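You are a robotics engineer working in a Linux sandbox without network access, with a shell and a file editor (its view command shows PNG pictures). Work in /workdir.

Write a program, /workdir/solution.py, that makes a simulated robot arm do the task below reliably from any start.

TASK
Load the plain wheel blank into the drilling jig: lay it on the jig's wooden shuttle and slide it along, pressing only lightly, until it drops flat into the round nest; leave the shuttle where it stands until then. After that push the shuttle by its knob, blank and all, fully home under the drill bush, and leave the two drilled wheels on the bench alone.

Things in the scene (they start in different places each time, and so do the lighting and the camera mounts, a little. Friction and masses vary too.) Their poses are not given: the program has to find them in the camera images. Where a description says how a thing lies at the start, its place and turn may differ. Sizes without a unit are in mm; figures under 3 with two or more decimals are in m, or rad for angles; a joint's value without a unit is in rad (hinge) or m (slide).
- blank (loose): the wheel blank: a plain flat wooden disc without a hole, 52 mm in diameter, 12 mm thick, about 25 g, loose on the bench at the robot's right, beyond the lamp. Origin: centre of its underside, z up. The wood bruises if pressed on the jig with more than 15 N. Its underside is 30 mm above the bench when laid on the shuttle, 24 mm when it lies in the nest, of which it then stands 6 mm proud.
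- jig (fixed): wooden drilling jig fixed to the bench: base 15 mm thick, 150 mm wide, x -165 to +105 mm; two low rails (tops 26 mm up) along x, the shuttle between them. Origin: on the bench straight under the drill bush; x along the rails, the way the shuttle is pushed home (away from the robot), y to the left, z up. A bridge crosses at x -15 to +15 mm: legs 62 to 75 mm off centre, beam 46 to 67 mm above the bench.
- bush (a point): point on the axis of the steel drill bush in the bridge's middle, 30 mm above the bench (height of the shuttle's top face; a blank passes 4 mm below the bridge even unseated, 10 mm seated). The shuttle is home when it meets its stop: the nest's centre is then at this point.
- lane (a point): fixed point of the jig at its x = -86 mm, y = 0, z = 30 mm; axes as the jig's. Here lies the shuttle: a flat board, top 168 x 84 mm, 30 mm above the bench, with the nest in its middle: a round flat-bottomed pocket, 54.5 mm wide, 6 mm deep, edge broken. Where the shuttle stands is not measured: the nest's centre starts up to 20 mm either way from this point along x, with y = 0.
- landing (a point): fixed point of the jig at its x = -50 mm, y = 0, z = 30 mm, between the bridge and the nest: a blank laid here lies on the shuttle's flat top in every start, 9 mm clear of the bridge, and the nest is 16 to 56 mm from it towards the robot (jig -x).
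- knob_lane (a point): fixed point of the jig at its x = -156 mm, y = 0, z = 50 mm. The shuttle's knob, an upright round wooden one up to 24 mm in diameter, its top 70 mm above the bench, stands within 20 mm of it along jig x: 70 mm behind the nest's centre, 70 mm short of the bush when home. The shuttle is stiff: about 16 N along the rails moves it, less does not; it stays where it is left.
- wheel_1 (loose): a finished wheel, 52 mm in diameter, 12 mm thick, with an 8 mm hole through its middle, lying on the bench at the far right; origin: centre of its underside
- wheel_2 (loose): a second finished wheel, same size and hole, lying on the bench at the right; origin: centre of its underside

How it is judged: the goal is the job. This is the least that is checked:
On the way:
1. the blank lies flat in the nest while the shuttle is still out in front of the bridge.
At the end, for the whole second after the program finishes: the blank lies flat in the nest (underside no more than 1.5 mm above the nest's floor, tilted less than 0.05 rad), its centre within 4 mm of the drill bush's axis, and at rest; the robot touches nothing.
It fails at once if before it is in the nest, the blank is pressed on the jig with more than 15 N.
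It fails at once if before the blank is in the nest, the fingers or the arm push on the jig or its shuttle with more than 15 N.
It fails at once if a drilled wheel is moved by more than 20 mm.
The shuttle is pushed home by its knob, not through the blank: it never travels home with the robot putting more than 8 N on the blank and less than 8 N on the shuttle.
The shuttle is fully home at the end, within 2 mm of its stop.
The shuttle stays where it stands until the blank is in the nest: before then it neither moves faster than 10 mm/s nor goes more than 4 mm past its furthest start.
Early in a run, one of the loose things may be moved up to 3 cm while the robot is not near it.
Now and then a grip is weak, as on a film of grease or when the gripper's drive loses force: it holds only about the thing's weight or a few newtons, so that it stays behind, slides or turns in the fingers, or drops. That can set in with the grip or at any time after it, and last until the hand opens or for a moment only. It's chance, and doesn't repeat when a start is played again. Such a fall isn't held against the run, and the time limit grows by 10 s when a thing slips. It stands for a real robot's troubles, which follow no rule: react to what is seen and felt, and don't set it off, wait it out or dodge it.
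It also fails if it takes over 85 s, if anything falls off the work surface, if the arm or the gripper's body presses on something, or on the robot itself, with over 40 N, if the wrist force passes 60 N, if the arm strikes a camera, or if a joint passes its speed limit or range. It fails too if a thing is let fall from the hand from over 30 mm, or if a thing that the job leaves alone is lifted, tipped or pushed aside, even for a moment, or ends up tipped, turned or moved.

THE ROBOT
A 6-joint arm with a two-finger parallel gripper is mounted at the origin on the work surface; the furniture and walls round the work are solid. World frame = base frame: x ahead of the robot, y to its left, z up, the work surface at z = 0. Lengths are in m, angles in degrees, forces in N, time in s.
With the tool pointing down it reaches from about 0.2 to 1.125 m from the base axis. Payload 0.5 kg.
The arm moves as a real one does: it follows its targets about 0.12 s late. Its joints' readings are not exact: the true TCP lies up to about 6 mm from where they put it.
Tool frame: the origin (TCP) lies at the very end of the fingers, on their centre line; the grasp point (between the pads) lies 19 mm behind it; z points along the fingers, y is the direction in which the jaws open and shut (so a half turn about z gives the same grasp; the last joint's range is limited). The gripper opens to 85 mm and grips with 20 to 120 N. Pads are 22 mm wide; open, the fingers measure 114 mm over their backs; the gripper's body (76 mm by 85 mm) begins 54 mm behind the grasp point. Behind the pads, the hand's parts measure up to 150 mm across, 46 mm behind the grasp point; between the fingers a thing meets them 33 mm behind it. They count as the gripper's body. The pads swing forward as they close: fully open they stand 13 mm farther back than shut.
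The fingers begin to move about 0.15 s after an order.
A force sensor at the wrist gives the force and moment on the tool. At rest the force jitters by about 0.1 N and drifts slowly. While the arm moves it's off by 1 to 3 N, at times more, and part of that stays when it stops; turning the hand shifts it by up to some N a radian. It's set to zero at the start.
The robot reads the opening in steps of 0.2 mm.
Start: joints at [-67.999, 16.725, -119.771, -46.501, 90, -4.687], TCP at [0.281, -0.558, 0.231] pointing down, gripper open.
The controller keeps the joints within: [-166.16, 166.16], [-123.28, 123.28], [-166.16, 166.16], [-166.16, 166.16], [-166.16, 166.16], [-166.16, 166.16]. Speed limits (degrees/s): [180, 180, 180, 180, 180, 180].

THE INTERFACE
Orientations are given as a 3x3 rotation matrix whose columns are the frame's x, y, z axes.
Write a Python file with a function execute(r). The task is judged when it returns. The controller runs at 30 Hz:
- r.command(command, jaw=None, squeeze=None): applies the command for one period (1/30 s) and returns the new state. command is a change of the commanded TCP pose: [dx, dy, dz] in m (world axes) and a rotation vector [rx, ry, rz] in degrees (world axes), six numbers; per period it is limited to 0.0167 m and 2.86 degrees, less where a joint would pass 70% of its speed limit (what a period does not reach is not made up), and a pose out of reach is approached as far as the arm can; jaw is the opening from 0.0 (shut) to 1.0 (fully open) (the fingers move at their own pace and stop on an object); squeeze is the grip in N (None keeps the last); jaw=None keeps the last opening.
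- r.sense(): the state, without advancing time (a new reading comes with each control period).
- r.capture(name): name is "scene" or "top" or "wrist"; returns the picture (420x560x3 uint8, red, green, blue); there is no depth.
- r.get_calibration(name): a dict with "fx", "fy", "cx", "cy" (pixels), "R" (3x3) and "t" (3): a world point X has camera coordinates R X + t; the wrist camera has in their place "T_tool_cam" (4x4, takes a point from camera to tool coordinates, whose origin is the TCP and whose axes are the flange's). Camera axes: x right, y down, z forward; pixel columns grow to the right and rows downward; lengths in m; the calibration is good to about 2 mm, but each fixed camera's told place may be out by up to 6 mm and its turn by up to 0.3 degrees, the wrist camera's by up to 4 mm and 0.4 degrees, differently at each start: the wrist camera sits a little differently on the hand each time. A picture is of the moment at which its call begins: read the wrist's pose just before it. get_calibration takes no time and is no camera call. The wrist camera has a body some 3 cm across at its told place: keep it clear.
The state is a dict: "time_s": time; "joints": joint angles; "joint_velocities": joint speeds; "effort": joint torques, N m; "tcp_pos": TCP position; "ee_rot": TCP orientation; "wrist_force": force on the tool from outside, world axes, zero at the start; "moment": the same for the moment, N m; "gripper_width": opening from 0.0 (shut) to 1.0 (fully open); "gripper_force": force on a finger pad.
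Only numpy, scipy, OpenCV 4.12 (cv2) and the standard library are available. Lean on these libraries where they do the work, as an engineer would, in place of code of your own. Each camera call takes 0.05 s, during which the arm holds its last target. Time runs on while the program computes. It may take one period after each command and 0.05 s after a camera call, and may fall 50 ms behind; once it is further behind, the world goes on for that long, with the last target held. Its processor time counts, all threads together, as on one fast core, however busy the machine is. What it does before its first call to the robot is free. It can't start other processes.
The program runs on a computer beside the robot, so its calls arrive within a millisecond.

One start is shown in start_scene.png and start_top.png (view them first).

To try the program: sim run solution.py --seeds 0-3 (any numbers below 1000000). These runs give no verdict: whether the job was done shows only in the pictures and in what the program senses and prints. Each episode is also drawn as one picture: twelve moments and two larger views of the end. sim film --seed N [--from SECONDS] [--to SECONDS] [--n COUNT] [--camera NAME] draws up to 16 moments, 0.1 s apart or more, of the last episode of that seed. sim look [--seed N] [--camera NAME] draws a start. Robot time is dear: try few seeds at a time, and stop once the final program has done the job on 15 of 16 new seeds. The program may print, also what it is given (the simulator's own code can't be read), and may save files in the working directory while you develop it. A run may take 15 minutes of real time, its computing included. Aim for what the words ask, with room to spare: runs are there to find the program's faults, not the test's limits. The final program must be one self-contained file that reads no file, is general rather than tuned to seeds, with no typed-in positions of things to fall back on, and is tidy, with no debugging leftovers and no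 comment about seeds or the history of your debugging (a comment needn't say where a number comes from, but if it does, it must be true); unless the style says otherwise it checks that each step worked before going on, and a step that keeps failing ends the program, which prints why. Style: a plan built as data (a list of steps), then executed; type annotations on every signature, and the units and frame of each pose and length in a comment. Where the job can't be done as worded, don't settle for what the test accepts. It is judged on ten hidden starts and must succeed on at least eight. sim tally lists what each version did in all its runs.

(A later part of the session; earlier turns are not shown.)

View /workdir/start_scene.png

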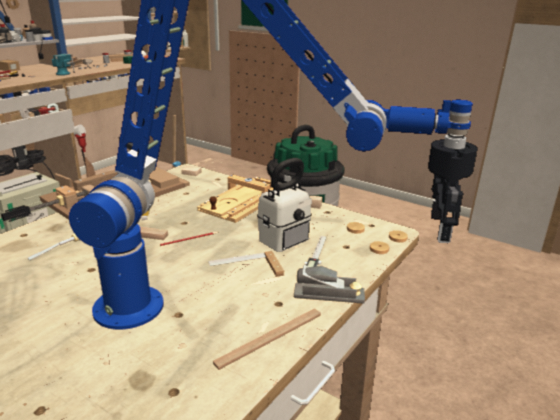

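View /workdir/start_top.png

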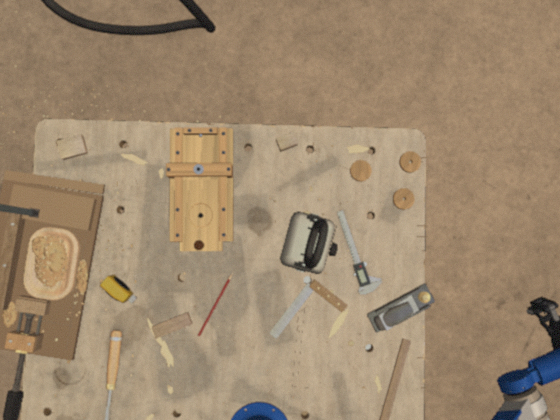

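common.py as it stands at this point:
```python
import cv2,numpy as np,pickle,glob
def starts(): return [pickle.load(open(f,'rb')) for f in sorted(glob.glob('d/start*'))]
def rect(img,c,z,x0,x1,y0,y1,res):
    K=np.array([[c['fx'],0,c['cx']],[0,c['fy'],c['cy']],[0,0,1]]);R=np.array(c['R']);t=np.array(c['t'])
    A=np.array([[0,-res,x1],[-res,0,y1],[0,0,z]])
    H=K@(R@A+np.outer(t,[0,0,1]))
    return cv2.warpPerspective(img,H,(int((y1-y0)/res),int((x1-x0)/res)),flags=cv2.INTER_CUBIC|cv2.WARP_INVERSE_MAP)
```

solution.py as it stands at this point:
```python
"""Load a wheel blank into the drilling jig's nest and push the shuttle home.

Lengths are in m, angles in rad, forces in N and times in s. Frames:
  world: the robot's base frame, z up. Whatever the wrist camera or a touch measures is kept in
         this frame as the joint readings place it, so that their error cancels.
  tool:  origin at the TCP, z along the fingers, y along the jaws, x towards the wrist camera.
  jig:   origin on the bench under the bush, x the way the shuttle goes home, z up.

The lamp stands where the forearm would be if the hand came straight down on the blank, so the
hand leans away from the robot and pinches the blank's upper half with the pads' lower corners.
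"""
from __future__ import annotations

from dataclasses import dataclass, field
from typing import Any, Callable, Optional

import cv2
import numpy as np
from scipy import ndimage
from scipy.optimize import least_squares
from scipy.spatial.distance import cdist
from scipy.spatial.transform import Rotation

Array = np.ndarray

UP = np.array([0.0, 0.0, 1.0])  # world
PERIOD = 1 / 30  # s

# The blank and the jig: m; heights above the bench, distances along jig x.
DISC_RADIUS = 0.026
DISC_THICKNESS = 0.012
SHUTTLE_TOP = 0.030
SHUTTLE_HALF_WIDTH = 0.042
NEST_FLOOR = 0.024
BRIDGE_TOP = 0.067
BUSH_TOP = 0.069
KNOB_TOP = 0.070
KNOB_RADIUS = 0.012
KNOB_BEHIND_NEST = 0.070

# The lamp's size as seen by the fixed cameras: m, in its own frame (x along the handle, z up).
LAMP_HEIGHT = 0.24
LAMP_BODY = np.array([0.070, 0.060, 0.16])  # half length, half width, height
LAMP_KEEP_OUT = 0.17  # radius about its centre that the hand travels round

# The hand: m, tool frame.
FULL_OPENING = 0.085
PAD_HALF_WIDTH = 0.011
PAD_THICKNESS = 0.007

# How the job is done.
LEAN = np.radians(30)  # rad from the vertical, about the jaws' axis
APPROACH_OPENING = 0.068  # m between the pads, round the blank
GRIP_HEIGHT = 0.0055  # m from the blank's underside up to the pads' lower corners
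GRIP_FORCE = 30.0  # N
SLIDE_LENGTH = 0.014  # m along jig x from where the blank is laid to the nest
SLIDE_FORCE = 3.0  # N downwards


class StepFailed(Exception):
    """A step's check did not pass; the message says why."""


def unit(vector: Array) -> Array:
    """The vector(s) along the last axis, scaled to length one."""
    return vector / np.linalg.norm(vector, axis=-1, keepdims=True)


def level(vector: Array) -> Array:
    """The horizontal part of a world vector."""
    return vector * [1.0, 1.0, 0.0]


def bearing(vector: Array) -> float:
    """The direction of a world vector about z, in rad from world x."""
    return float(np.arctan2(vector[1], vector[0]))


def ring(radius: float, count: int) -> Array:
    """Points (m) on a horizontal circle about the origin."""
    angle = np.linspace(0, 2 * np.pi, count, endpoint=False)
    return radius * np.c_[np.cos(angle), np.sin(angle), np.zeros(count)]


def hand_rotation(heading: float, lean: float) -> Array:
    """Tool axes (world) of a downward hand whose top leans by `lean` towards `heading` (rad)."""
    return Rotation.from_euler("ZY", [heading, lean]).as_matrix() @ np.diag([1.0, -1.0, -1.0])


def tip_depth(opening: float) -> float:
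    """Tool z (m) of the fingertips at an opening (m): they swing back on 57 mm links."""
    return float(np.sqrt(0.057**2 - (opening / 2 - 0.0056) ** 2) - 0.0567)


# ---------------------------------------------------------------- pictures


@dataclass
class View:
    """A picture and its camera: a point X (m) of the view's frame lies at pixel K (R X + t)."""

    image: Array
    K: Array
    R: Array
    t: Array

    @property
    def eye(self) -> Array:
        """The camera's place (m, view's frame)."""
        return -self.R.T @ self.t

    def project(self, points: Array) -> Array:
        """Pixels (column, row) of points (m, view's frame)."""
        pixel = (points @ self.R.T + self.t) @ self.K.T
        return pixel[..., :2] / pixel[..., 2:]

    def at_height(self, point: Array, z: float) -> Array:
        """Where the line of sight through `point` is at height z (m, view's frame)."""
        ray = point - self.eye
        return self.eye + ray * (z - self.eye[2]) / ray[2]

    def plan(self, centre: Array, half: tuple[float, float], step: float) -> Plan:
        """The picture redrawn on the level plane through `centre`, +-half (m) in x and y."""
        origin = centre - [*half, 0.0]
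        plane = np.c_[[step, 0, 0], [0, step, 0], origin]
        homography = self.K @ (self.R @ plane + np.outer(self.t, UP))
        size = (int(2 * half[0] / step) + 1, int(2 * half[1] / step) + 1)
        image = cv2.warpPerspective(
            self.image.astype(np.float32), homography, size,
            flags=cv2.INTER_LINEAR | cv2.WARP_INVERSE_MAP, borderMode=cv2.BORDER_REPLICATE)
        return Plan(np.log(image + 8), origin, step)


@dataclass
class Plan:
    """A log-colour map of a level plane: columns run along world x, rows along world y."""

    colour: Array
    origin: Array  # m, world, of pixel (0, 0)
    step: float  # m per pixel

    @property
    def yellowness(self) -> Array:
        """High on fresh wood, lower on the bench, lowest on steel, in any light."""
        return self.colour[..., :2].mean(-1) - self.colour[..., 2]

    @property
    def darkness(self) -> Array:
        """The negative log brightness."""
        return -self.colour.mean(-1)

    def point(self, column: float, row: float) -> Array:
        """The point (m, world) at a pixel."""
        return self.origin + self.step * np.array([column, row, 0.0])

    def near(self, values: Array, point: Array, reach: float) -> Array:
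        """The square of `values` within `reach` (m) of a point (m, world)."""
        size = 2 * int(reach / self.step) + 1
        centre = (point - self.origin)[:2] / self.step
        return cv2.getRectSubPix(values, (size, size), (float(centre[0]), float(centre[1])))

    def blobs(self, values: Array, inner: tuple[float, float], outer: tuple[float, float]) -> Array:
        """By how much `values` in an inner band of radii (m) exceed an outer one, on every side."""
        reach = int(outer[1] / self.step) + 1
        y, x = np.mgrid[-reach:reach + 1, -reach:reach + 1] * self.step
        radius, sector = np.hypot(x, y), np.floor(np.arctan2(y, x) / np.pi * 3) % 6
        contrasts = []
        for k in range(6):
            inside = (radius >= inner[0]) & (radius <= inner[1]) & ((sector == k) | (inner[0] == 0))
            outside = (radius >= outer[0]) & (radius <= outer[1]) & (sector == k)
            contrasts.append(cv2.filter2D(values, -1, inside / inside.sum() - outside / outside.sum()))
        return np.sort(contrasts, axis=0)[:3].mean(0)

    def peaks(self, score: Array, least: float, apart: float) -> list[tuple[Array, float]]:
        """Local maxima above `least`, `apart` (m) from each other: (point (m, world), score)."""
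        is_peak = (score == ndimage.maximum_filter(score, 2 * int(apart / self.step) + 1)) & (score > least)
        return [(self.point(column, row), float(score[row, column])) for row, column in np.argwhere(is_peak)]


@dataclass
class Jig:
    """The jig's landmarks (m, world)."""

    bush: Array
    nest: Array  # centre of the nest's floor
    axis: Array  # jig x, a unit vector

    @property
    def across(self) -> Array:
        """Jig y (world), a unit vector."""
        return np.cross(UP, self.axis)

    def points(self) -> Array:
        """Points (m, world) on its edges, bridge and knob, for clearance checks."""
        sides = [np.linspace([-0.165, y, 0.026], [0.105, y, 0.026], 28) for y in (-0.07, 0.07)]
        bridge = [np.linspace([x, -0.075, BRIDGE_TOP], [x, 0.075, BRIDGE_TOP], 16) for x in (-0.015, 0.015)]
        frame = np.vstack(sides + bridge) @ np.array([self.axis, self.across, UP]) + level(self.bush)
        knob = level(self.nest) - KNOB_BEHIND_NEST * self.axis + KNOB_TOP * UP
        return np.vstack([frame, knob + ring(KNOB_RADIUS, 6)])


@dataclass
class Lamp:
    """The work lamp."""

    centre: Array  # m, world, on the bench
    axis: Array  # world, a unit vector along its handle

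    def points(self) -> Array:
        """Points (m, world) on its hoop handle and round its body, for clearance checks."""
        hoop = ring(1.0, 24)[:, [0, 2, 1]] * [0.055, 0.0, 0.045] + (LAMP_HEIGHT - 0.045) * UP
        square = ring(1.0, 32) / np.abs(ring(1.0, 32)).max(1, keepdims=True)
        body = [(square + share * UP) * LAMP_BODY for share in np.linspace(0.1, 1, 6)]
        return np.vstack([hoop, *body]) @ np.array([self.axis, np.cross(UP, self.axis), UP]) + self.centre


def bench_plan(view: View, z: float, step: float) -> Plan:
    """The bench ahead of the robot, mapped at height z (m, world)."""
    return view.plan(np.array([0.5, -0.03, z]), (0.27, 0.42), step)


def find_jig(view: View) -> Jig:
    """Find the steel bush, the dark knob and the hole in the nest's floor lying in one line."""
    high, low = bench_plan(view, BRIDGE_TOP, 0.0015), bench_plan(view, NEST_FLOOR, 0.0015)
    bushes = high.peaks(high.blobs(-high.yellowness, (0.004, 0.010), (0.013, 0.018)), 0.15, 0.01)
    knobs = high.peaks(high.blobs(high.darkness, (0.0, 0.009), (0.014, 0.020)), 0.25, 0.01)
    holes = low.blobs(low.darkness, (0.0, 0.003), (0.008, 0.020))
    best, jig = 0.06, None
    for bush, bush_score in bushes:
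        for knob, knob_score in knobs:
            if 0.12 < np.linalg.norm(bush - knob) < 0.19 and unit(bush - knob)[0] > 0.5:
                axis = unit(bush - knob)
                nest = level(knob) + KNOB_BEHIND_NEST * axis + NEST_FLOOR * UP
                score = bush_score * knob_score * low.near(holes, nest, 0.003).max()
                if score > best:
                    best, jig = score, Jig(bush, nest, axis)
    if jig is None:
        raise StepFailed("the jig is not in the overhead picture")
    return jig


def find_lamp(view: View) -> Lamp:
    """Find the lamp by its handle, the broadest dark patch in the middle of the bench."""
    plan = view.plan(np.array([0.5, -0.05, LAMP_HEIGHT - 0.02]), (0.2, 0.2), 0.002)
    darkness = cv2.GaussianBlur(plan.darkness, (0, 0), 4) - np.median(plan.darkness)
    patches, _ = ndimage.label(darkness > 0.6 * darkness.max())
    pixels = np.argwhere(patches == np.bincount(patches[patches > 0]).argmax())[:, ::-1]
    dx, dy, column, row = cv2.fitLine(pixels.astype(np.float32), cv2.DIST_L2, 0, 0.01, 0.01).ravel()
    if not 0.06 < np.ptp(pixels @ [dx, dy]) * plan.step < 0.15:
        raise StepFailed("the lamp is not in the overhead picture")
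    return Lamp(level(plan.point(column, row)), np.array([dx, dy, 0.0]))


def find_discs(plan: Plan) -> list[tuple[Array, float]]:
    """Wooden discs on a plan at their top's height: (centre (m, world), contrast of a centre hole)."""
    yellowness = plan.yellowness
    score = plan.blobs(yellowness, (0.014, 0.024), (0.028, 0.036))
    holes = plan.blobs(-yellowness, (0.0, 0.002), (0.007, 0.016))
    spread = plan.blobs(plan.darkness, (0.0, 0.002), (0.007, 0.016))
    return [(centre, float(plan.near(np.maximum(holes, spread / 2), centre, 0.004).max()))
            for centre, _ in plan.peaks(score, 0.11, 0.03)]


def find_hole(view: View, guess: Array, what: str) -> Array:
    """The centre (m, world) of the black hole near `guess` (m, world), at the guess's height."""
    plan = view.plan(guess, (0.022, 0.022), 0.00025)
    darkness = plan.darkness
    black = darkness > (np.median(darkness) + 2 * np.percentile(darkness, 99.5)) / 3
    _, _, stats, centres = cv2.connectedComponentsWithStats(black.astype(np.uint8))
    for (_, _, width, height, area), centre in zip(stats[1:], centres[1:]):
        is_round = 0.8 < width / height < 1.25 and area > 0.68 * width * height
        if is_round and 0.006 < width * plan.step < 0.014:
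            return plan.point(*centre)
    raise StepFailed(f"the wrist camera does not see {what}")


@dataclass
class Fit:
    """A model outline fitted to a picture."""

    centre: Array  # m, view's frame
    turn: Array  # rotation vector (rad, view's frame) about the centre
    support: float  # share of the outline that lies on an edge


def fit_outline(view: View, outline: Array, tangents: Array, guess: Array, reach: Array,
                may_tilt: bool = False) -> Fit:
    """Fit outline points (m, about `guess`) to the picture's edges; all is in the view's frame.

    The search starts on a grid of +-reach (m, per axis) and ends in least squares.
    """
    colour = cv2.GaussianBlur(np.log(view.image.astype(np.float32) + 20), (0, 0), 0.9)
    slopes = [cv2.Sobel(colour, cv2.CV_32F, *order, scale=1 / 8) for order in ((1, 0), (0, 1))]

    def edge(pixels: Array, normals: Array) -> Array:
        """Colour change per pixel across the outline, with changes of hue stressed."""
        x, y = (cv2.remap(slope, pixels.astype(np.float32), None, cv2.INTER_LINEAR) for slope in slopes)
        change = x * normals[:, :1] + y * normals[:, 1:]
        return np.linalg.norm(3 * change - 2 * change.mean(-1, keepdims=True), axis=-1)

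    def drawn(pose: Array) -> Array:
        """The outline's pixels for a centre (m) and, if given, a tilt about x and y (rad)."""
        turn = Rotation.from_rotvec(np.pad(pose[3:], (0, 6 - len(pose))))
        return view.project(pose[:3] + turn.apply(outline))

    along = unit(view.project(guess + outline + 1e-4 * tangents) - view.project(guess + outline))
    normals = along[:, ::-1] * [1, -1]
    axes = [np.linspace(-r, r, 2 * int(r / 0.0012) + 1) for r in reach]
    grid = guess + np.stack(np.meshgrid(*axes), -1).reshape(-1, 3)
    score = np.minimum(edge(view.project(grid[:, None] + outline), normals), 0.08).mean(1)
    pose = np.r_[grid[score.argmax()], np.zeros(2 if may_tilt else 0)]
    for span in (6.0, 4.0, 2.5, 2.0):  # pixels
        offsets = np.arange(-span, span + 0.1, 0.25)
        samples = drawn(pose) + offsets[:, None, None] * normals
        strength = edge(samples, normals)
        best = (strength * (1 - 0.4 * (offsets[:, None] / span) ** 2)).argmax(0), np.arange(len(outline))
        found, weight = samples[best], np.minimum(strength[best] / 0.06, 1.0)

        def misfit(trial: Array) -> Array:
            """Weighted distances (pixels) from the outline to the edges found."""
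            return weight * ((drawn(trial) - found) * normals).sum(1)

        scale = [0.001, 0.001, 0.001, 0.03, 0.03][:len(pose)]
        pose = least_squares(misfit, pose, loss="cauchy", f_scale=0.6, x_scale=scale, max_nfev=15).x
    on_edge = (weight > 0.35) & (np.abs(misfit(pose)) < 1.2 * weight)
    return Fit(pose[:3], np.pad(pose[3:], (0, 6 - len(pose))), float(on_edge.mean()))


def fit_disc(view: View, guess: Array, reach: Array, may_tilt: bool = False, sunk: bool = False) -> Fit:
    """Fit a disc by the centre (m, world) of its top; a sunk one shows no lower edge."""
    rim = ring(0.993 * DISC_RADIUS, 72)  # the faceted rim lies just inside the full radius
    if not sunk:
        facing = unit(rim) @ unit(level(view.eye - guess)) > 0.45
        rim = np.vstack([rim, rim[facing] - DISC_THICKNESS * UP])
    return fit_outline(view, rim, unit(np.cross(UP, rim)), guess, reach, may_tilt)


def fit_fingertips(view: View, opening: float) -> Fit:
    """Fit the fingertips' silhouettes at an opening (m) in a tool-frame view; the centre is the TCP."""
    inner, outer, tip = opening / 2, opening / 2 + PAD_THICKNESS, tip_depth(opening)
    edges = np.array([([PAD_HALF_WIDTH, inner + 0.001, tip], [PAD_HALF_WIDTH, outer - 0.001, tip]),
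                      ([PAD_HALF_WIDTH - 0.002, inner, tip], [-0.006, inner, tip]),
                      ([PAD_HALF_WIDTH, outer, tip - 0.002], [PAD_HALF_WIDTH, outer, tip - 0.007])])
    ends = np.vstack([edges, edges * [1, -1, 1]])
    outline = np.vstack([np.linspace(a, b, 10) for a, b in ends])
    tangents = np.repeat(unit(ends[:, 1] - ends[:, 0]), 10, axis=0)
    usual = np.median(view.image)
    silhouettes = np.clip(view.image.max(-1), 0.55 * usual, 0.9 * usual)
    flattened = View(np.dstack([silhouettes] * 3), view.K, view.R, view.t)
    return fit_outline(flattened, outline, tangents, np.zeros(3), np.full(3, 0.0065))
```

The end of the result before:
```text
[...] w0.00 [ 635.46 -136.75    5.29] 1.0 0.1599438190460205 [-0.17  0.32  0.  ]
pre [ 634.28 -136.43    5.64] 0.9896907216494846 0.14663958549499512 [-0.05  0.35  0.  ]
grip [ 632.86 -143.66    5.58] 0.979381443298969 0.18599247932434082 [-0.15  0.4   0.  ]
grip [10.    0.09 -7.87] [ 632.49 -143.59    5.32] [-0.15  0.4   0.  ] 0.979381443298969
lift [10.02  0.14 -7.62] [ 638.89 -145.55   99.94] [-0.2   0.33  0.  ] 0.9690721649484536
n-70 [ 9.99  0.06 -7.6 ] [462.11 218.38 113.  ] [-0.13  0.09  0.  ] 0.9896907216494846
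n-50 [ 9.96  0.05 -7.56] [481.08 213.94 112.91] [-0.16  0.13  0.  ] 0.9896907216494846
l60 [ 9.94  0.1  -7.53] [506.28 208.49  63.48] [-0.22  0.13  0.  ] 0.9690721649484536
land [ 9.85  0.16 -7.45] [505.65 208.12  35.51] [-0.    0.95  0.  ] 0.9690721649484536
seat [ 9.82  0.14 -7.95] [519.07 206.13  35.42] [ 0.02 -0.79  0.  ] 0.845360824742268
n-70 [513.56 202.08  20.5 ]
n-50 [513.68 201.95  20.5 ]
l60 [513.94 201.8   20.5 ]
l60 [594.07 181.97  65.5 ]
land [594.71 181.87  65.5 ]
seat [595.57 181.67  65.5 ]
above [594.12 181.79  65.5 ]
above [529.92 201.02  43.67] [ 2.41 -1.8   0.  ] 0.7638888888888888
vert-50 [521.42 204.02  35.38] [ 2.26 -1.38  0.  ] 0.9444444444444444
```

```bash
cd /workdir; python3 - <<'E'
s=open('solution.py').read()
def rep(a,b):
    global s
    assert s.count(a)==1,a
    s=s.replace(a,b)
def between(a,b,new):
    global s
    i=s.index(a);j=s.index(b) if b else len(s);s=s[:i]+new+s[j:]
rep("PAD_THICKNESS = 0.007\n","PAD_THICKNESS = 0.007\nSEEN_TIP_OFFSET = np.array([-0.0016, 0.0, -0.0018])  # from a pad's touching corner to its visible one\n")
rep("SLIDE_FORCE = 3.0  # N downwards\n","""SLIDE_FORCE = 3.0  # N downwards
SEATING_DROP = 0.0025  # m that the blank must sink to count as caught by the nest
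PUSH_OPENING = 0.008  # m between the pads, a groove that centres on the knob
PUSH_HEIGHT = 0.046  # m, fingertips above the bench
TRAVEL_HEIGHT = 0.100  # m, TCP above the bench: the blank clears the jig, the forearm the lamp
MAX_FAILURES = 4  # of any one step
""")
rep('''def unit(''','''class Slipped(StepFailed):
    """The blank has left the fingers."""


def unit(''')
rep('''def hand_rotation''','''def lattice(centre: Array, reach: tuple[float, float, float]) -> Array:
    """Points 1.2 mm apart within +-reach (m, per axis) of `centre` (m)."""
    axes = [np.linspace(-r, r, 2 * int(r / 0.0012) + 1) if r else [0.0] for r in reach]
    return centre + np.stack(np.meshgrid(*axes), -1).reshape(-1, 3)


def hand_rotation''')
rep('''    def points(self) -> Array:
        """Points (m, world) on its edges''','''    @property
    def knob(self) -> Array:
        """The point (m, world) on the bench under the knob."""
        return level(self.nest) - KNOB_BEHIND_NEST * self.axis

    def shift(self, offset: Array) -> None:
        """Correct the whole jig's place by `offset` (m, world)."""
        self.bush, self.nest = self.bush + offset, self.nest + offset

    def covers(self, point: Array) -> bool:
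        """Whether a point (m, world) lies over the jig."""
        offset = point - self.bush
        return -0.19 < offset @ self.axis < 0.105 and abs(offset @ self.across) < 0.075

    def points(self) -> Array:
        """Points (m, world) on its edges''')
rep('''        knob = level(self.nest) - KNOB_BEHIND_NEST * self.axis + KNOB_TOP * UP
        return np.vstack([frame, knob + ring(KNOB_RADIUS, 6)])''','''        return np.vstack([frame, self.knob + KNOB_TOP * UP + ring(KNOB_RADIUS, 6)])''')
rep('''    bush: Array
''','''    bush: Array  # centre of the bush's top
''')
between('def find_hole','@dataclass\nclass Fit','')
between('def find_jig','def find_lamp','''def find_hole(view: View, guess: Array, reach: float) -> Optional[Array]:
    """The centre (m, world) of a black hole within `reach` (m) of `guess`, at the guess's height."""
    plan = view.plan(guess, (reach + 0.01, reach + 0.01), 0.0004)
    darkness = plan.darkness
    score = plan.blobs(darkness, (0.0, 0.003), (0.007, 0.010))
    peak = np.unravel_index(score.argmax(), score.shape)
    patches, _ = ndimage.label(darkness > darkness[peak] - score[peak] / 2)
    patch = patches == patches[peak]
    diameter = 2 * plan.step * np.sqrt(patch.sum() / np.pi)
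    if score[peak] < 0.25 or not 0.005 < diameter < 0.014:
        return None
    return plan.point(*ndimage.center_of_mass(patch)[::-1])


def find_jig(view: View) -> Jig:
    """Find the steel bush, the dark knob and the hole in the nest's floor lying in one line."""
    high, low = bench_plan(view, BUSH_TOP, 0.0015), bench_plan(view, NEST_FLOOR, 0.0015)
    bushes = high.peaks(high.blobs(-high.yellowness, (0.004, 0.010), (0.013, 0.018)), 0.15, 0.01)
    knobs = high.peaks(high.blobs(high.darkness, (0.0, 0.009), (0.014, 0.020)), 0.25, 0.01)
    holes = low.blobs(low.darkness, (0.0, 0.003), (0.008, 0.020))
    lines = []
    for bush, bush_score in bushes:
        for knob, knob_score in knobs:
            if 0.12 < np.linalg.norm(bush - knob) < 0.19 and unit(bush - knob)[0] > 0.5:
                nest = level(knob) + KNOB_BEHIND_NEST * unit(bush - knob) + NEST_FLOOR * UP
                lines.append((bush_score * knob_score * low.near(holes, nest, 0.003).max(), bush, nest))
    for score, *guesses in sorted(lines, key=lambda line: -line[0]):
        bush, nest = (find_hole(view, guess, 0.005) for guess in guesses)
        if score > 0.06 and bush is not None and nest is not None:
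            return Jig(bush, nest, unit(level(bush - nest)))
    raise StepFailed("the jig is not in the overhead picture")


''')
between('def find_discs','@dataclass\nclass Fit','''def find_discs(plan: Plan, jig: Jig) -> tuple[list[Array], list[Array]]:
    """The plain and the drilled discs beside the jig: their tops' centres (m, world)."""
    yellowness = plan.yellowness
    score = plan.blobs(yellowness, (0.014, 0.024), (0.028, 0.036))
    bands = (0.0, 0.002), (0.007, 0.016)
    holes = np.maximum(plan.blobs(-yellowness, *bands), plan.blobs(plan.darkness, *bands) / 2)
    plain, drilled = [], []
    for centre, _ in sorted(plan.peaks(score, 0.11, 0.03), key=lambda peak: -peak[1]):
        if not jig.covers(centre) and (centre - jig.bush) @ jig.across < 0:
            (drilled if plan.near(holes, centre, 0.004).max() > 0.085 else plain).append(centre)
    return plain, drilled


''')
rep('''guess: Array, reach: Array,
                may_tilt: bool = False) -> Fit:
    """Fit outline points (m, about `guess`) to the picture's edges; all is in the view's frame.

    The search starts on a grid of +-reach (m, per axis) and ends in least squares.
    """''','''guesses: Array, may_tilt: bool = False) -> Fit:
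    """Fit an outline to the picture's edges, starting from the best of the guesses at its centre.

    The outline's points (m, about its centre) and the guesses (m) are in the view's frame.
    """''')
between('    along = unit(view.project(guess','    for span in','''    middle = guesses.mean(0) + outline
    normals = unit(view.project(middle + 1e-4 * tangents) - view.project(middle))[:, ::-1] * [1, -1]
    score = np.minimum(edge(view.project(guesses[:, None] + outline), normals), 0.08).mean(1)
    pose = np.r_[guesses[score.argmax()], np.zeros(2 if may_tilt else 0)]
''')
rep('''    support: float  # share of the outline that lies on an edge
''','''    support: float  # share of the outline that lies on an edge

    @property
    def tilt(self) -> float:
        """The angle (rad) by which the outline is turned."""
        return float(np.linalg.norm(self.turn))
''')
between('def fit_disc','def fit_fingertips','''def fit_disc(view: View, guesses: Array, may_tilt: bool = False, sunk: bool = False) -> Fit:
    """Fit a disc from guesses at its top's centre (m, world); a sunk one shows no lower edge."""
    rim = ring(SEEN_RADIUS, 72)
    if not sunk:
        facing = unit(rim) @ unit(level(view.eye - guesses.mean(0))) > 0.45
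        rim = np.vstack([rim, rim[facing] - DISC_THICKNESS * UP])
    return fit_outline(view, rim, unit(np.cross(UP, rim)), guesses, may_tilt)


''')
rep("DISC_THICKNESS = 0.012\n","SEEN_RADIUS = 0.0258  # the faceted rim lies just inside the full radius\nDISC_THICKNESS = 0.012\n")
rep("np.linspace(a, b, 10) for a, b in ends])","np.linspace(a, b, 10) for a, b in ends]) + SEEN_TIP_OFFSET")
rep("np.zeros(3), np.full(3, 0.0065))","lattice(np.zeros(3), (0.0065, 0.0065, 0.0065)))")
s+='''

# ---------------------------------------------------------------- the robot


class Arm:
    """Motion, touch and sight through the robot's interface; poses are the TCP's (m, world)."""

    def __init__(self, robot: Any) -> None:
        self.robot = robot
        self.state = robot.sense()
        self.target = self.position  # m, world, as commanded
        self.target_rotation = self.rotation  # tool axes in the world, as commanded
        self.force_zero = np.zeros(3)  # N, world
        self.camera_error = np.zeros(3)  # m, tool: the wrist camera's told place less its true one
        self.holding = False

    @property
    def position(self) -> Array:
        """The TCP as read (m, world)."""
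        return np.array(self.state["tcp_pos"])

    @property
    def rotation(self) -> Array:
        """The tool's axes as read (world)."""
        return np.array(self.state["ee_rot"])

    @property
    def force(self) -> Array:
        """The force on the tool since the last tare (N, world)."""
        return self.state["wrist_force"] - self.force_zero

    @property
    def opening(self) -> float:
        """The gap between the pads (m)."""
        return self.state["gripper_width"] * FULL_OPENING

    def send(self, target: Array, rotation: Optional[Array] = None, **jaw: float) -> None:
        """Command a pose (m, world) for one period, and notice if the blank is lost."""
        rotation = self.target_rotation if rotation is None else rotation
        turn = Rotation.from_matrix(rotation @ self.target_rotation.T).as_rotvec(degrees=True)
        self.state = self.robot.command(np.r_[target - self.target, turn], **jaw)
        self.target, self.target_rotation = target, rotation
        if self.holding and self.opening < 1.5 * DISC_RADIUS:
            self.holding = False
            raise Slipped("the blank slipped out of the fingers")

    def drive(self, velocity: Array) -> None:
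        """Move the target at a velocity (m/s, world) for one period."""
        self.send(self.target + velocity * PERIOD)

    def wait(self, duration: float) -> None:
        """Hold the target for a time (s)."""
        for _ in range(round(duration / PERIOD)):
            self.send(self.target)

    def tare(self) -> None:
        """Take the present force, at rest and touching nothing, as zero."""
        readings = []
        for _ in range(6):
            self.send(self.target)
            readings.append(self.state["wrist_force"])
        self.force_zero = np.mean(readings, axis=0)

    def set_opening(self, opening: float) -> None:
        """Order an opening (m) without waiting for it."""
        self.send(self.target, jaw=opening / FULL_OPENING, squeeze=GRIP_FORCE)

    def await_fingers(self) -> None:
        """Wait until the fingers have stopped."""
        self.wait(0.25)
        for _ in range(20):
            before = self.opening
            self.wait(0.1)
            if abs(self.opening - before) < 0.0003:
                return

    def move(self, points: list[Array], speed: float, rotation: Optional[Array] = None,
             max_force: float = 12.0) -> None:
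        """Go smoothly through points (m, world) at up to `speed` (m/s); back off above `max_force` (N)."""
        path = np.array([self.target, *points])
        distance = np.r_[0, np.linalg.norm(np.diff(path, axis=0), axis=1).cumsum()]
        first, force_before = self.target_rotation, self.force
        turn = Rotation.from_matrix((first if rotation is None else rotation) @ first.T).as_rotvec()
        duration = max(np.pi / 2 * distance[-1] / speed, 1.6 * np.linalg.norm(turn), 2 * distance[-1] ** 0.5)
        count = int(duration / PERIOD) + 1
        trail = [self.target]
        for share in (1 - np.cos(np.linspace(0, np.pi, count + 1)[1:])) / 2:
            trail.append(np.array([np.interp(share * distance[-1], distance, axis) for axis in path.T]))
            self.send(trail[-1], Rotation.from_rotvec(share * turn).as_matrix() @ first)
            if np.linalg.norm(self.force - force_before) > max_force:
                for point in trail[-3:-17:-2]:
                    self.send(point)
                raise StepFailed("the hand met something on its way")

    def settle(self, goal: Array, tolerance: float = 0.0005) -> None:
        """Work the TCP to within `tolerance` (m) of `goal` (m, world) against the joints' friction."""
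        self.wait(0.2)
        force_before = self.force
        for _ in range(45):
            error = goal - self.position
            if np.abs(error).max() < tolerance or np.linalg.norm(self.force - force_before) > 4:
                return
            self.drive(np.clip(3.5 * error, -0.008, 0.008))

    def rise(self) -> None:
        """Go straight up to the travelling height."""
        if self.target[2] < TRAVEL_HEIGHT - 0.015:
            self.move([level(self.target) + TRAVEL_HEIGHT * UP], 0.15, max_force=25.0)

    def touch_down(self, depth: float) -> None:
        """Creep down by up to `depth` (m) until something bears lightly on the tool."""
        self.tare()
        lowest = self.position[2] - depth
        while self.force[2] < 1.2:
            if self.position[2] < lowest or self.target[2] < lowest - 0.01:
                raise StepFailed("felt nothing to rest on")
            self.drive(-0.0035 * UP)
        self.send(self.target + 0.0007 * UP)  # take up what the arm still lags behind its target
        self.wait(0.15)

    def slide(self, goal: Array, overrun: float) -> float:
        """Slide, pressing lightly, to `goal` (m, world) and up to `overrun` (m) past it if nothing sinks.

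        Returns how far (m) the tool has sunk.
        """
        start = self.position
        along = unit(level(goal - start))
        across = np.cross(UP, along)
        arrived, resting = False, 0
        for _ in range(round((8 + np.linalg.norm(goal - start) / 0.008) / PERIOD)):
            force, error, sunk = self.force, level(goal - self.position), start[2] - self.position[2]
            ahead, sinking = error @ along, sunk > 0.0012
            falling = force[2] < 1.0 and ahead < 0.003
            arrived |= ahead < (0.0008 if sinking else -overrun) or -force @ along > 6
            if arrived:
                velocity = 0.0008 * level(force) * (np.linalg.norm(level(force)) > 1.5)
            else:
                forward = 0.0 if falling else np.clip(0.7 * ahead, 0.002, 0.009)
                sideways = 0.0008 * force @ across if sinking else 3.0 * error @ across
                velocity = forward * along + sideways * across
            climb = -0.003 if falling else 0.0004 * (force[2] - SLIDE_FORCE)
            self.drive(velocity + (climb + 0.001 * max(force[2] - 2 * SLIDE_FORCE, 0)) * UP)
            resting = resting + 1 if arrived and force[2] > SLIDE_FORCE - 1 else 0
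            if resting > 8:
                break
        return float(start[2] - self.position[2])

    def overhead_view(self) -> View:
        """A picture from the top camera (world frame)."""
        calibration = self.robot.get_calibration("top")
        return View(self.robot.capture("top"), self.intrinsics(calibration),
                    np.array(calibration["R"]), np.array(calibration["t"]))

    def tool_view(self) -> View:
        """A picture from the wrist camera once the arm is still (tool frame, camera as told)."""
        self.wait(0.3)
        calibration = self.robot.get_calibration("wrist")
        to_camera = np.linalg.inv(calibration["T_tool_cam"])
        return View(self.robot.capture("wrist"), self.intrinsics(calibration), to_camera[:3, :3], to_camera[:3, 3])

    def in_world(self, view: View) -> View:
        """The tool view just taken, in the world frame and with the camera's place corrected."""
        to_camera = view.R @ self.rotation.T
        return View(view.image, view.K, to_camera, view.t + view.R @ self.camera_error - to_camera @ self.position)

    def wrist_view(self) -> View:
        """A picture from the wrist camera (world frame)."""
        return self.in_world(self.tool_view())

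    @staticmethod
    def intrinsics(calibration: dict[str, Any]) -> Array:
        """The camera matrix (pixels)."""
        return np.array([[calibration["fx"], 0, calibration["cx"]], [0, calibration["fy"], calibration["cy"]], UP])


def arm_clearance(tcp: Array, rotation: Array, obstacles: Array) -> float:
    """The gap (m) between obstacles (m, world) and the wrist and forearm, for a TCP pose (world)."""
    shoulder, upper_arm, forearm, wrist_link, hand, side = 0.2419, 0.5574, 0.4589, 0.1466, 0.2115, 0.0511  # m
    wrist = tcp - hand * rotation[:, 2]
    swing = bearing(wrist) - np.arcsin(side / np.linalg.norm(wrist[:2]))
    outward = np.array([np.cos(swing), np.sin(swing), 0.0])
    left = np.cross(UP, outward)
    pitch_joint = wrist - wrist_link * unit(np.cross(rotation[:, 2], left))
    reach, height = pitch_joint @ outward, pitch_joint[2] - shoulder
    span = np.hypot(reach, height)
    lift = np.arctan2(height, reach) + np.arccos(
        np.clip((upper_arm**2 + span**2 - forearm**2) / (2 * upper_arm * span), -1, 1))
    elbow = upper_arm * (np.cos(lift) * outward + np.sin(lift) * UP) + shoulder * UP
    links = [(pitch_joint, pitch_joint - 0.09 * left), (pitch_joint - side * left, elbow),
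             (pitch_joint, wrist), (wrist, tcp - 0.11 * rotation[:, 2])]
    return float(cdist(np.vstack([np.linspace(a, b, 16) for a, b in links]), obstacles).min() - 0.042)


def finger_clearance(tcp: Array, rotation: Array, obstacles: Array) -> float:
    """The gap (m) between obstacles (m, world) and the open fingers, for a TCP pose (world)."""
    balls = np.array([(x, side * y, z, radius) for side in (-1, 1) for x in (-0.006, 0.006)  # m, tool
                      for y, z, radius in ((0.038, -0.012, 0.006), (0.040, -0.025, 0.009),
                                           (0.042, -0.042, 0.013), (0.055, -0.070, 0.020))])
    return float((cdist(tcp + balls[:, :3] @ rotation.T, obstacles) - balls[:, 3:]).min())


def round_lamp(start: Array, goal: Array, lamp: Lamp) -> list[Array]:
    """Points (m, world) from `start` to `goal` that pass the lamp on its far side."""
    ends = [level(point) - lamp.centre for point in (start, goal)]
    way = np.sign(bearing(ends[1]) - bearing(ends[0]))
    tangent = [max(np.arccos(min(LAMP_KEEP_OUT / np.linalg.norm(end), 1.0)), 0.3) for end in ends]
    first, last = bearing(ends[0]) + way * tangent[0], bearing(ends[1]) - way * tangent[1]
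    if way * (last - first) <= 0:
        return [goal]
    height = max(goal[2], TRAVEL_HEIGHT)
    return [lamp.centre + [LAMP_KEEP_OUT * np.cos(angle), LAMP_KEEP_OUT * np.sin(angle), height]
            for angle in np.linspace(first, last, 10)] + [goal]


# ---------------------------------------------------------------- the steps


@dataclass
class Job:
    """The arm and what is known of the scene (m, world, unless noted)."""

    arm: Arm
    start: Array  # the TCP at the start, where the arm is out of the top camera's way
    start_rotation: Array
    jig: Jig = field(init=False)
    lamp: Lamp = field(init=False)
    blank: Array = field(init=False)  # centre of its top, where last seen
    wheels: list[Array] = field(default_factory=list)  # centres of their tops
    bench: Optional[float] = None  # its height, as the joint readings place it
    backdrop: Optional[Array] = None  # an earlier wrist picture with the fingers at APPROACH_OPENING
    held: Array = field(init=False)  # m, tool: the centre of the held blank's top
    nest_view: View = field(init=False)  # the picture in which the nest was measured
    on_jig: Fit = field(init=False)  # the blank as last seen lying on the jig

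    def height(self, above_bench: float) -> Array:
        """The world vector up to a height (m) above the bench."""
        return ((self.bench or 0.0) + above_bench) * UP

    def travel(self, goal: Array, rotation: Array, speed: float = 0.4) -> None:
        """Take the TCP to a pose (m, world), clear of the jig and round the lamp, at `speed` (m/s)."""
        self.arm.rise()
        self.arm.move(round_lamp(self.arm.target, goal, self.lamp), speed, rotation)

    def grip_pose(self, heading: float) -> tuple[Array, Array]:
        """The TCP pose (m, world) that pinches the blank, leaning towards `heading` (rad)."""
        rotation = hand_rotation(heading, LEAN)
        corner = self.blank + (GRIP_HEIGHT - DISC_THICKNESS) * UP + 0.002 * unit(level(rotation[:, 0]))
        return corner - rotation @ [PAD_HALF_WIDTH, 0.0, tip_depth(2 * DISC_RADIUS)], rotation

    def best_heading(self) -> float:
        """The way to lean (rad, world) that leaves most room to the lamp, the jig and the wheels."""
        obstacles = np.vstack([self.lamp.points(), self.jig.points(),
                               *(wheel + ring(DISC_RADIUS, 36) for wheel in self.wheels)])
        aside = np.radians(np.arange(-60, 61, 5))
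        poses = [self.grip_pose(bearing(self.blank) + angle) for angle in aside]
        room = np.array([min(arm_clearance(*pose, obstacles) / 2, finger_clearance(*pose, obstacles), 0.025)
                         for pose in poses])
        if room.max() < 0.002:
            raise StepFailed("there is no room for the hand round the blank")
        return bearing(self.blank) + aside[np.argmax(room - 0.002 * np.abs(aside))]

    def look_down(self, behind_bush: float) -> View:
        """Look at the jig with the TCP a distance (m) behind the bush, and correct its place by the bush."""
        jig = self.jig
        self.travel(level(jig.bush) - behind_bush * jig.axis + self.height(TRAVEL_HEIGHT),
                    hand_rotation(bearing(jig.axis), 0.0))
        view = self.arm.wrist_view()
        bush = find_hole(view, level(jig.bush) + self.height(BUSH_TOP), 0.018)
        if bush is None:
            raise StepFailed("the wrist camera does not see the bush")
        jig.shift(bush - jig.bush)
        return view


def survey(job: Job) -> None:
    """Find the jig and the lamp from overhead."""
    view = job.arm.overhead_view()
    job.jig, job.lamp = find_jig(view), find_lamp(view)


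def locate_blank(job: Job) -> None:
    """With the arm out of the way, tell the blank from the drilled wheels from overhead."""
    job.travel(job.start, job.start_rotation)
    plain, job.wheels = find_discs(bench_plan(job.arm.overhead_view(), DISC_THICKNESS, 0.002), job.jig)
    if not plain:
        raise StepFailed("no plain disc lies on the bench")
    job.blank = plain[0]


def sight_blank(job: Job) -> None:
    """Look from above where the blank was, since it or a wheel may have moved."""
    if job.jig.covers(job.blank):
        raise StepFailed("the blank is over the jig")
    job.blank = level(job.blank) + job.height(DISC_THICKNESS)
    job.arm.rise()
    job.arm.set_opening(APPROACH_OPENING)
    tcp, rotation = job.grip_pose(bearing(job.blank))
    job.travel(tcp - 0.12 * rotation[:, 2], rotation)
    view = job.arm.wrist_view()
    plain, drilled = find_discs(view.plan(job.blank, (0.14, 0.14), 0.0015), job.jig)
    job.wheels = drilled + [old for old in job.wheels if all(np.linalg.norm(old - new) > 0.045 for new in drilled)]
    fits = [fit_disc(view, lattice(centre, (0.006, 0.006, 0.005))) for centre in plain[:3]
            if all(np.linalg.norm(centre - wheel) > 0.03 for wheel in job.wheels)]
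    fits = [fit for fit in fits if fit.support > 0.7]
    if not fits:
        raise StepFailed("the wrist camera does not see the blank")
    job.blank, job.backdrop = max(fits, key=lambda fit: fit.support).centre, view.image


def grip_blank(job: Job) -> None:
    """Calibrate the wrist camera on the fingertips, measure the blank from close by and pinch it."""
    arm, heading = job.arm, job.best_heading()
    arm.set_opening(APPROACH_OPENING)
    tcp, rotation = job.grip_pose(heading)
    job.travel(tcp - 0.10 * rotation[:, 2], rotation)
    arm.move([tcp - 0.04 * rotation[:, 2]], 0.15)
    view = arm.tool_view()
    if job.bench is None:
        lighter = View(np.maximum(view.image, job.backdrop), view.K, view.R, view.t)
        tips = fit_fingertips(lighter, arm.opening)
        if tips.support < 0.7 or np.linalg.norm(tips.centre) > 0.009:
            raise StepFailed("the fingertips do not show clearly")
        arm.camera_error = tips.centre
    blank = fit_disc(arm.in_world(view), lattice(job.blank, (0.010, 0.010, 0.006)), may_tilt=True)
    if blank.support < 0.7:
        raise StepFailed("the blank does not show clearly")
    job.blank = blank.centre
    if job.bench is None:
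        job.bench = blank.centre[2] - DISC_THICKNESS
    tcp, _ = job.grip_pose(heading)
    arm.move([tcp + 0.02 * UP], 0.10)
    arm.move([tcp], 0.03, max_force=6.0)
    arm.settle(tcp)
    arm.tare()
    arm.set_opening(0.0)
    for _ in range(24):  # the pads swing forward as they close: give way rather than press
        arm.drive(0.001 * max(arm.force[2] - 3, 0) * UP)
    arm.await_fingers()
    if abs(arm.opening - 2 * DISC_RADIUS) > 0.006:
        arm.set_opening(APPROACH_OPENING)
        arm.await_fingers()
        raise StepFailed("the fingers did not close on the blank")
    job.held, arm.holding = arm.rotation.T @ (job.blank - arm.position), True


def carry_blank(job: Job) -> None:
    """Carry the blank round the lamp to where the camera sees the nest."""
    arm, jig = job.arm, job.jig
    try:
        job.travel(level(jig.nest) - 0.035 * jig.axis + job.height(TRAVEL_HEIGHT),
                   hand_rotation(bearing(jig.axis), LEAN), speed=0.25)
    finally:
        job.blank = arm.position + arm.rotation @ job.held


def measure_nest(job: Job) -> None:
    """Measure the nest and the blank's place in the fingers in one picture."""
    arm, jig = job.arm, job.jig
    view = job.nest_view = arm.wrist_view()
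    nest = find_hole(view, level(jig.nest) + job.height(NEST_FLOOR), 0.018)
    if nest is None:
        raise StepFailed("the wrist camera does not see the nest")
    jig.shift(nest - jig.nest)
    blank = fit_disc(view, lattice(arm.position + arm.rotation @ job.held, (0.005, 0.004, 0.005)), may_tilt=True)
    job.held = arm.rotation.T @ (blank.centre - arm.position) if blank.support > 0.6 else job.held
    job.droop = DISC_RADIUS * (np.sin(blank.tilt) if blank.support > 0.6 else 1.0)


def lay_blank(job: Job) -> None:
    """Lay the blank on the shuttle between the knob and the nest, where the leaning hand clears the bridge."""
    arm, jig = job.arm, job.jig
    gap = 0.005 + job.droop  # m under the blank when the creeping starts
    top = level(jig.nest) - SLIDE_LENGTH * jig.axis + job.height(SHUTTLE_TOP + DISC_THICKNESS + gap)
    tcp = top - arm.rotation @ job.held
    arm.move([level(tcp) + arm.target[2] * UP], 0.10)
    arm.move([tcp], 0.06, max_force=6.0)
    arm.settle(tcp, 0.001)
    arm.touch_down(gap + 0.007)


def slide_blank(job: Job) -> None:
    """Slide the blank along the shuttle until it sinks into the nest."""
    arm = job.arm
    to_blank = arm.rotation @ job.held
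    shuttle = (arm.position + to_blank)[2] - DISC_THICKNESS - job.droop
    nest = job.nest_view.at_height(job.jig.nest, shuttle - (SHUTTLE_TOP - NEST_FLOOR))
    sunk = arm.slide(nest - to_blank, overrun=0.003)
    if sunk < SEATING_DROP:
        raise StepFailed(f"the blank sank only {1000 * sunk:.1f} mm")


def release_blank(job: Job) -> None:
    """Lift the load off the blank and let go of it where it lies."""
    arm = job.arm
    arm.holding = False
    arm.set_opening(APPROACH_OPENING)
    arm.await_fingers()
    if arm.opening < APPROACH_OPENING - 0.005:
        raise StepFailed("the fingers did not open")


def inspect_jig(job: Job) -> None:
    """Find the blank on the jig."""
    jig = job.jig
    job.arm.rise()
    job.arm.set_opening(FULL_OPENING)
    view = job.look_down(0.085)
    top = level(jig.nest) + job.height(SHUTTLE_TOP + DISC_THICKNESS)
    if find_hole(view, jig.nest, 0.003) is None:
        guesses = np.vstack([lattice(top - 0.003 * UP, (0.008, 0.008, 0.003)), lattice(top, (0.03, 0.03, 0.0))])
    else:  # the nest is empty: its rim must not be taken for the blank's
        guesses = lattice(top, (0.075, 0.075, 0.0))
        guesses = guesses[np.linalg.norm(guesses - top, axis=1) > 0.018]
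    job.on_jig = fit_disc(view, guesses, may_tilt=True, sunk=True)
    if job.on_jig.support < 0.55:
        raise StepFailed("the blank is not on the jig")
    job.blank = job.on_jig.centre


def check_on_shuttle(job: Job) -> None:
    """The blank must lie on the shuttle to be slid; beside it, it has to be picked up."""
    if abs((job.blank - job.jig.nest) @ job.jig.across) > SHUTTLE_HALF_WIDTH:
        raise StepFailed("the blank lies beside the shuttle")


def check_seated(job: Job) -> None:
    """The blank must lie level and central in the nest."""
    offset, tilt = np.linalg.norm(level(job.blank - job.jig.nest)), job.on_jig.tilt
    if offset > 0.0035 or tilt > np.radians(3.5):
        raise StepFailed(f"the blank lies {1000 * offset:.1f} mm from the nest, tilted {np.degrees(tilt):.1f} degrees")


def nudge_blank(job: Job) -> None:
    """Slide a loose blank into the nest under the shut fingertips."""
    arm = job.arm
    arm.rise()
    arm.set_opening(0.0)
    arm.move([level(job.blank) + arm.target[2] * UP], 0.15)
    arm.await_fingers()
    above = level(job.blank) + job.height(SHUTTLE_TOP + DISC_THICKNESS + 0.006)
    arm.move([above], 0.06, max_force=6.0)
    arm.settle(above, 0.001)
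    arm.touch_down(0.018)
    arm.slide(job.jig.nest + 0.002 * unit(level(job.jig.nest - job.blank)), overrun=0.002)


def push_shuttle(job: Job) -> None:
    """Push the knob with the fingers' edges until the shuttle meets its stop."""
    arm, jig = job.arm, job.jig
    to_nest = KNOB_BEHIND_NEST + KNOB_RADIUS + PAD_HALF_WIDTH  # m along jig x from the pushing TCP
    home = level(jig.bush) - to_nest * jig.axis + job.height(PUSH_HEIGHT)
    behind = level(jig.nest) - (to_nest + 0.009) * jig.axis
    arm.set_opening(PUSH_OPENING)
    job.travel(behind + job.height(TRAVEL_HEIGHT), hand_rotation(bearing(jig.axis), 0.0))
    arm.move([behind + job.height(PUSH_HEIGHT)], 0.10, max_force=8.0)
    arm.settle(behind + job.height(PUSH_HEIGHT), 0.001)
    arm.tare()
    drags, stopped = [], False  # N, while the shuttle runs freely
    for _ in range(round(12 / PERIOD)):
        error, push = home - arm.position, -arm.force @ jig.axis
        ahead = error @ jig.axis
        if push > 5 and ahead > 0.006:
            drags.append(push)
        stopped = push > (min(np.median(drags or [16.0]) + 12, 40) if ahead < 0.006 else 40)
        if stopped or ahead < -0.010:
            break
        speed = np.clip(2.0 * (ahead - 0.004), 0.006, 0.035 if len(drags) > 8 else 0.018)
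        arm.drive(speed * jig.axis + 1.0 * (error - ahead * jig.axis))
    arm.wait(0.3)
    short = max((home - arm.position) @ jig.axis, 0.0)
    jig.nest = level(jig.bush) - short * jig.axis + jig.nest[2] * UP
    arm.move([arm.position - 0.008 * jig.axis], 0.05, max_force=60.0)
    if not stopped or short > 0.006:
        raise StepFailed(f"the shuttle did not meet its stop ({1000 * short:.0f} mm short)")


def check_home(job: Job) -> None:
    """The part of the blank's rim that shows beside the bridge must be centred on the bush."""
    jig = job.jig
    view = job.look_down(0.098)
    rim = ring(SEEN_RADIUS, 144)
    rim = rim[unit(rim) @ jig.axis < -0.7]
    top = level(jig.bush) + job.height(NEST_FLOOR + DISC_THICKNESS)
    blank = fit_outline(view, rim, unit(np.cross(UP, rim)), lattice(top, (0.006, 0.006, 0.0)))
    offset = np.linalg.norm(level(blank.centre - jig.bush))
    if blank.support < 0.5 or offset > 0.0035:
        raise StepFailed("the blank is not seen under the bush")
    print(f"Done: the blank lies {1000 * offset:.1f} mm from the bush's axis.")


# ---------------------------------------------------------------- the plan


@dataclass(frozen=True)
class Step:
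    """One step of the plan, and which step follows it."""

    action: Callable[[Job], None]
    on_failure: Callable[[Job], None]
    on_slip: Optional[Callable[[Job], None]] = None  # instead of on_failure when the blank is lost
    then: Optional[Callable[[Job], None]] = None  # instead of the next in the list


PLAN = [
    Step(survey, on_failure=survey),
    Step(locate_blank, on_failure=inspect_jig),
    Step(sight_blank, on_failure=inspect_jig),
    Step(grip_blank, on_failure=sight_blank),
    Step(carry_blank, on_failure=carry_blank, on_slip=sight_blank),
    Step(measure_nest, on_failure=carry_blank, on_slip=inspect_jig),
    Step(lay_blank, on_failure=carry_blank, on_slip=inspect_jig),
    Step(slide_blank, on_failure=release_blank),
    Step(release_blank, on_failure=release_blank),
    Step(inspect_jig, on_failure=locate_blank),
    Step(check_on_shuttle, on_failure=grip_blank),
    Step(check_seated, on_failure=nudge_blank, then=push_shuttle),
    Step(nudge_blank, on_failure=inspect_jig, then=inspect_jig),
    Step(push_shuttle, on_failure=push_shuttle),
    Step(check_home, on_failure=push_shuttle),
]


def execute(r: Any) -> None:
    """Run the plan on the robot `r`; a step that keeps failing ends the program."""
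    arm = Arm(r)
    job = Job(arm, arm.position, arm.rotation)
    place = {step.action: index for index, step in enumerate(PLAN)}
    failures = [0] * len(PLAN)
    index = 0
    while index < len(PLAN):
        step = PLAN[index]
        try:
            step.action(job)
            index = place[step.then] if step.then else index + 1
        except StepFailed as failure:
            failures[index] += 1
            print(f"{arm.state['time_s']:.1f} s, {step.action.__name__}: {failure}")
            if failures[index] >= MAX_FAILURES:
                print(f"Giving up: {step.action.__name__} failed {MAX_FAILURES} times.")
                return
            index = place[isinstance(failure, Slipped) and step.on_slip or step.on_failure]
'''
rep('''    nest_view: View''','''    droop: float = 0.0  # m by which the held blank's edge hangs lower than if it were level
    nest_view: View''')
open('solution.py','w').write(s)
E
cat > hook.py <<'E'

# ---- development recorder
import pickle as _pk, time as _tm, dataclasses as _dc, functools as _ft, os as _os
_REC={'log':[],'pics':[],'fits':[],'tag':''}
class _R:
    def __init__(s,r): s.r=r
    def __getattr__(s,n): return getattr(s.r,n)
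    def command(s,c,**k):
        st=s.r.command(c,**k); _REC['log'].append((_REC['tag'],np.array(c),st)); return st
_fo=fit_outline
def fit_outline(view,outline,tangents,guesses,may_tilt=False):
    f=_fo(view,outline,tangents,guesses,may_tilt)
    _REC['fits'].append((_REC['tag'],view.image,view.K,view.R,view.t,outline,f.centre,f.turn,f.support,guesses.mean(0)))
    print('   fit',_REC['tag'],(f.centre*1e3).round(1),np.degrees(f.turn[:2]).round(1),round(f.support,2)); return f
_w={}
def _wrap(fn):
    if fn is None: return None
    if fn not in _w:
        @_ft.wraps(fn)
        def g(job):
            _REC['tag']=fn.__name__; n=len(_REC['log']); t=job.arm.state['time_s']; z=job.arm.position[2]
            try: fn(job)
            finally:
                F=np.array([l[2]['wrist_force'] for l in _REC['log'][n:]] or [np.zeros(3)])
                ex=''
                if fn.__name__ in('slide_blank','nudge_blank'): ex='sunk %.1f'%((z-job.arm.position[2])*1e3)
                if fn.__name__=='measure_nest': ex=str((job.held*1e3).round(1))+str((job.jig.nest*1e3).round(1))
                if fn.__name__=='check_seated': ex='off %s h %.1f'%(((job.blank-job.jig.nest)@np.c_[job.jig.axis,job.jig.across]*1e3).round(1),(job.blank[2]-job.bench)*1e3)
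                if fn.__name__=='push_shuttle': ex='short %.1f'%(np.linalg.norm(level(job.jig.bush-job.jig.nest))*1e3)
                if F.any() or ex: print('%s %.1f-%.1f Fmax %.1f %s'%(fn.__name__,t,job.arm.state['time_s'],np.linalg.norm(F,axis=1).max(),ex))
        _w[fn]=g
    return _w[fn]
PLAN=[Step(*[_wrap(f) for f in (s.action,s.on_failure,s.on_slip,s.then)]) for s in PLAN]
_ex=execute
def execute(r):
    try: _ex(_R(r))
    finally: _pk.dump(_REC,open('d/run_%.3f.pk'%_tm.time(),'wb'))
E
cat > t3.py <<'E'
from solution import *
from common import starts
np.set_printoptions(precision=3,suppress=True,linewidth=200)
for d in starts():
    im,c=d['top'];v=View(im,Arm.intrinsics(c),c['R'],c['t'])
    job=Job(None,None,None);job.jig=find_jig(v);job.lamp=find_lamp(v);p,job.wheels=find_discs(bench_plan(v,.012,.002),job.jig);job.blank=p[0]
    h=job.best_heading();ob=np.vstack([job.lamp.points()]+[w+ring(.026,36) for w in job.wheels])
    print(job.jig.bush,np.linalg.norm(level(job.jig.bush-job.jig.nest)).round(4),len(p),len(job.wheels),job.blank,np.degrees(h).round(),np.array([arm_clearance(*job.grip_pose(h),ob),finger_clearance(*job.grip_pose(h),ob)]))
E
python3 t3.py && cat solution.py hook.py > dev.py && sim run dev.py --seeds 2
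```

```text
Traceback (most recent call last):
  File "/workdir/t3.py", line 6, in <module>
    job=Job(None,None,None);job.jig=find_jig(v);job.lamp=find_lamp(v);p,job.wheels=find_discs(bench_plan(v,.012,.002),job.jig);job.blank=p[0]
                                    ~~~~~~~~^^^
  File "/workdir/solution.py", line 282, in find_jig
    raise StepFailed("the jig is not in the overhead picture")
solution.StepFailed: the jig is not in the overhead picture
```

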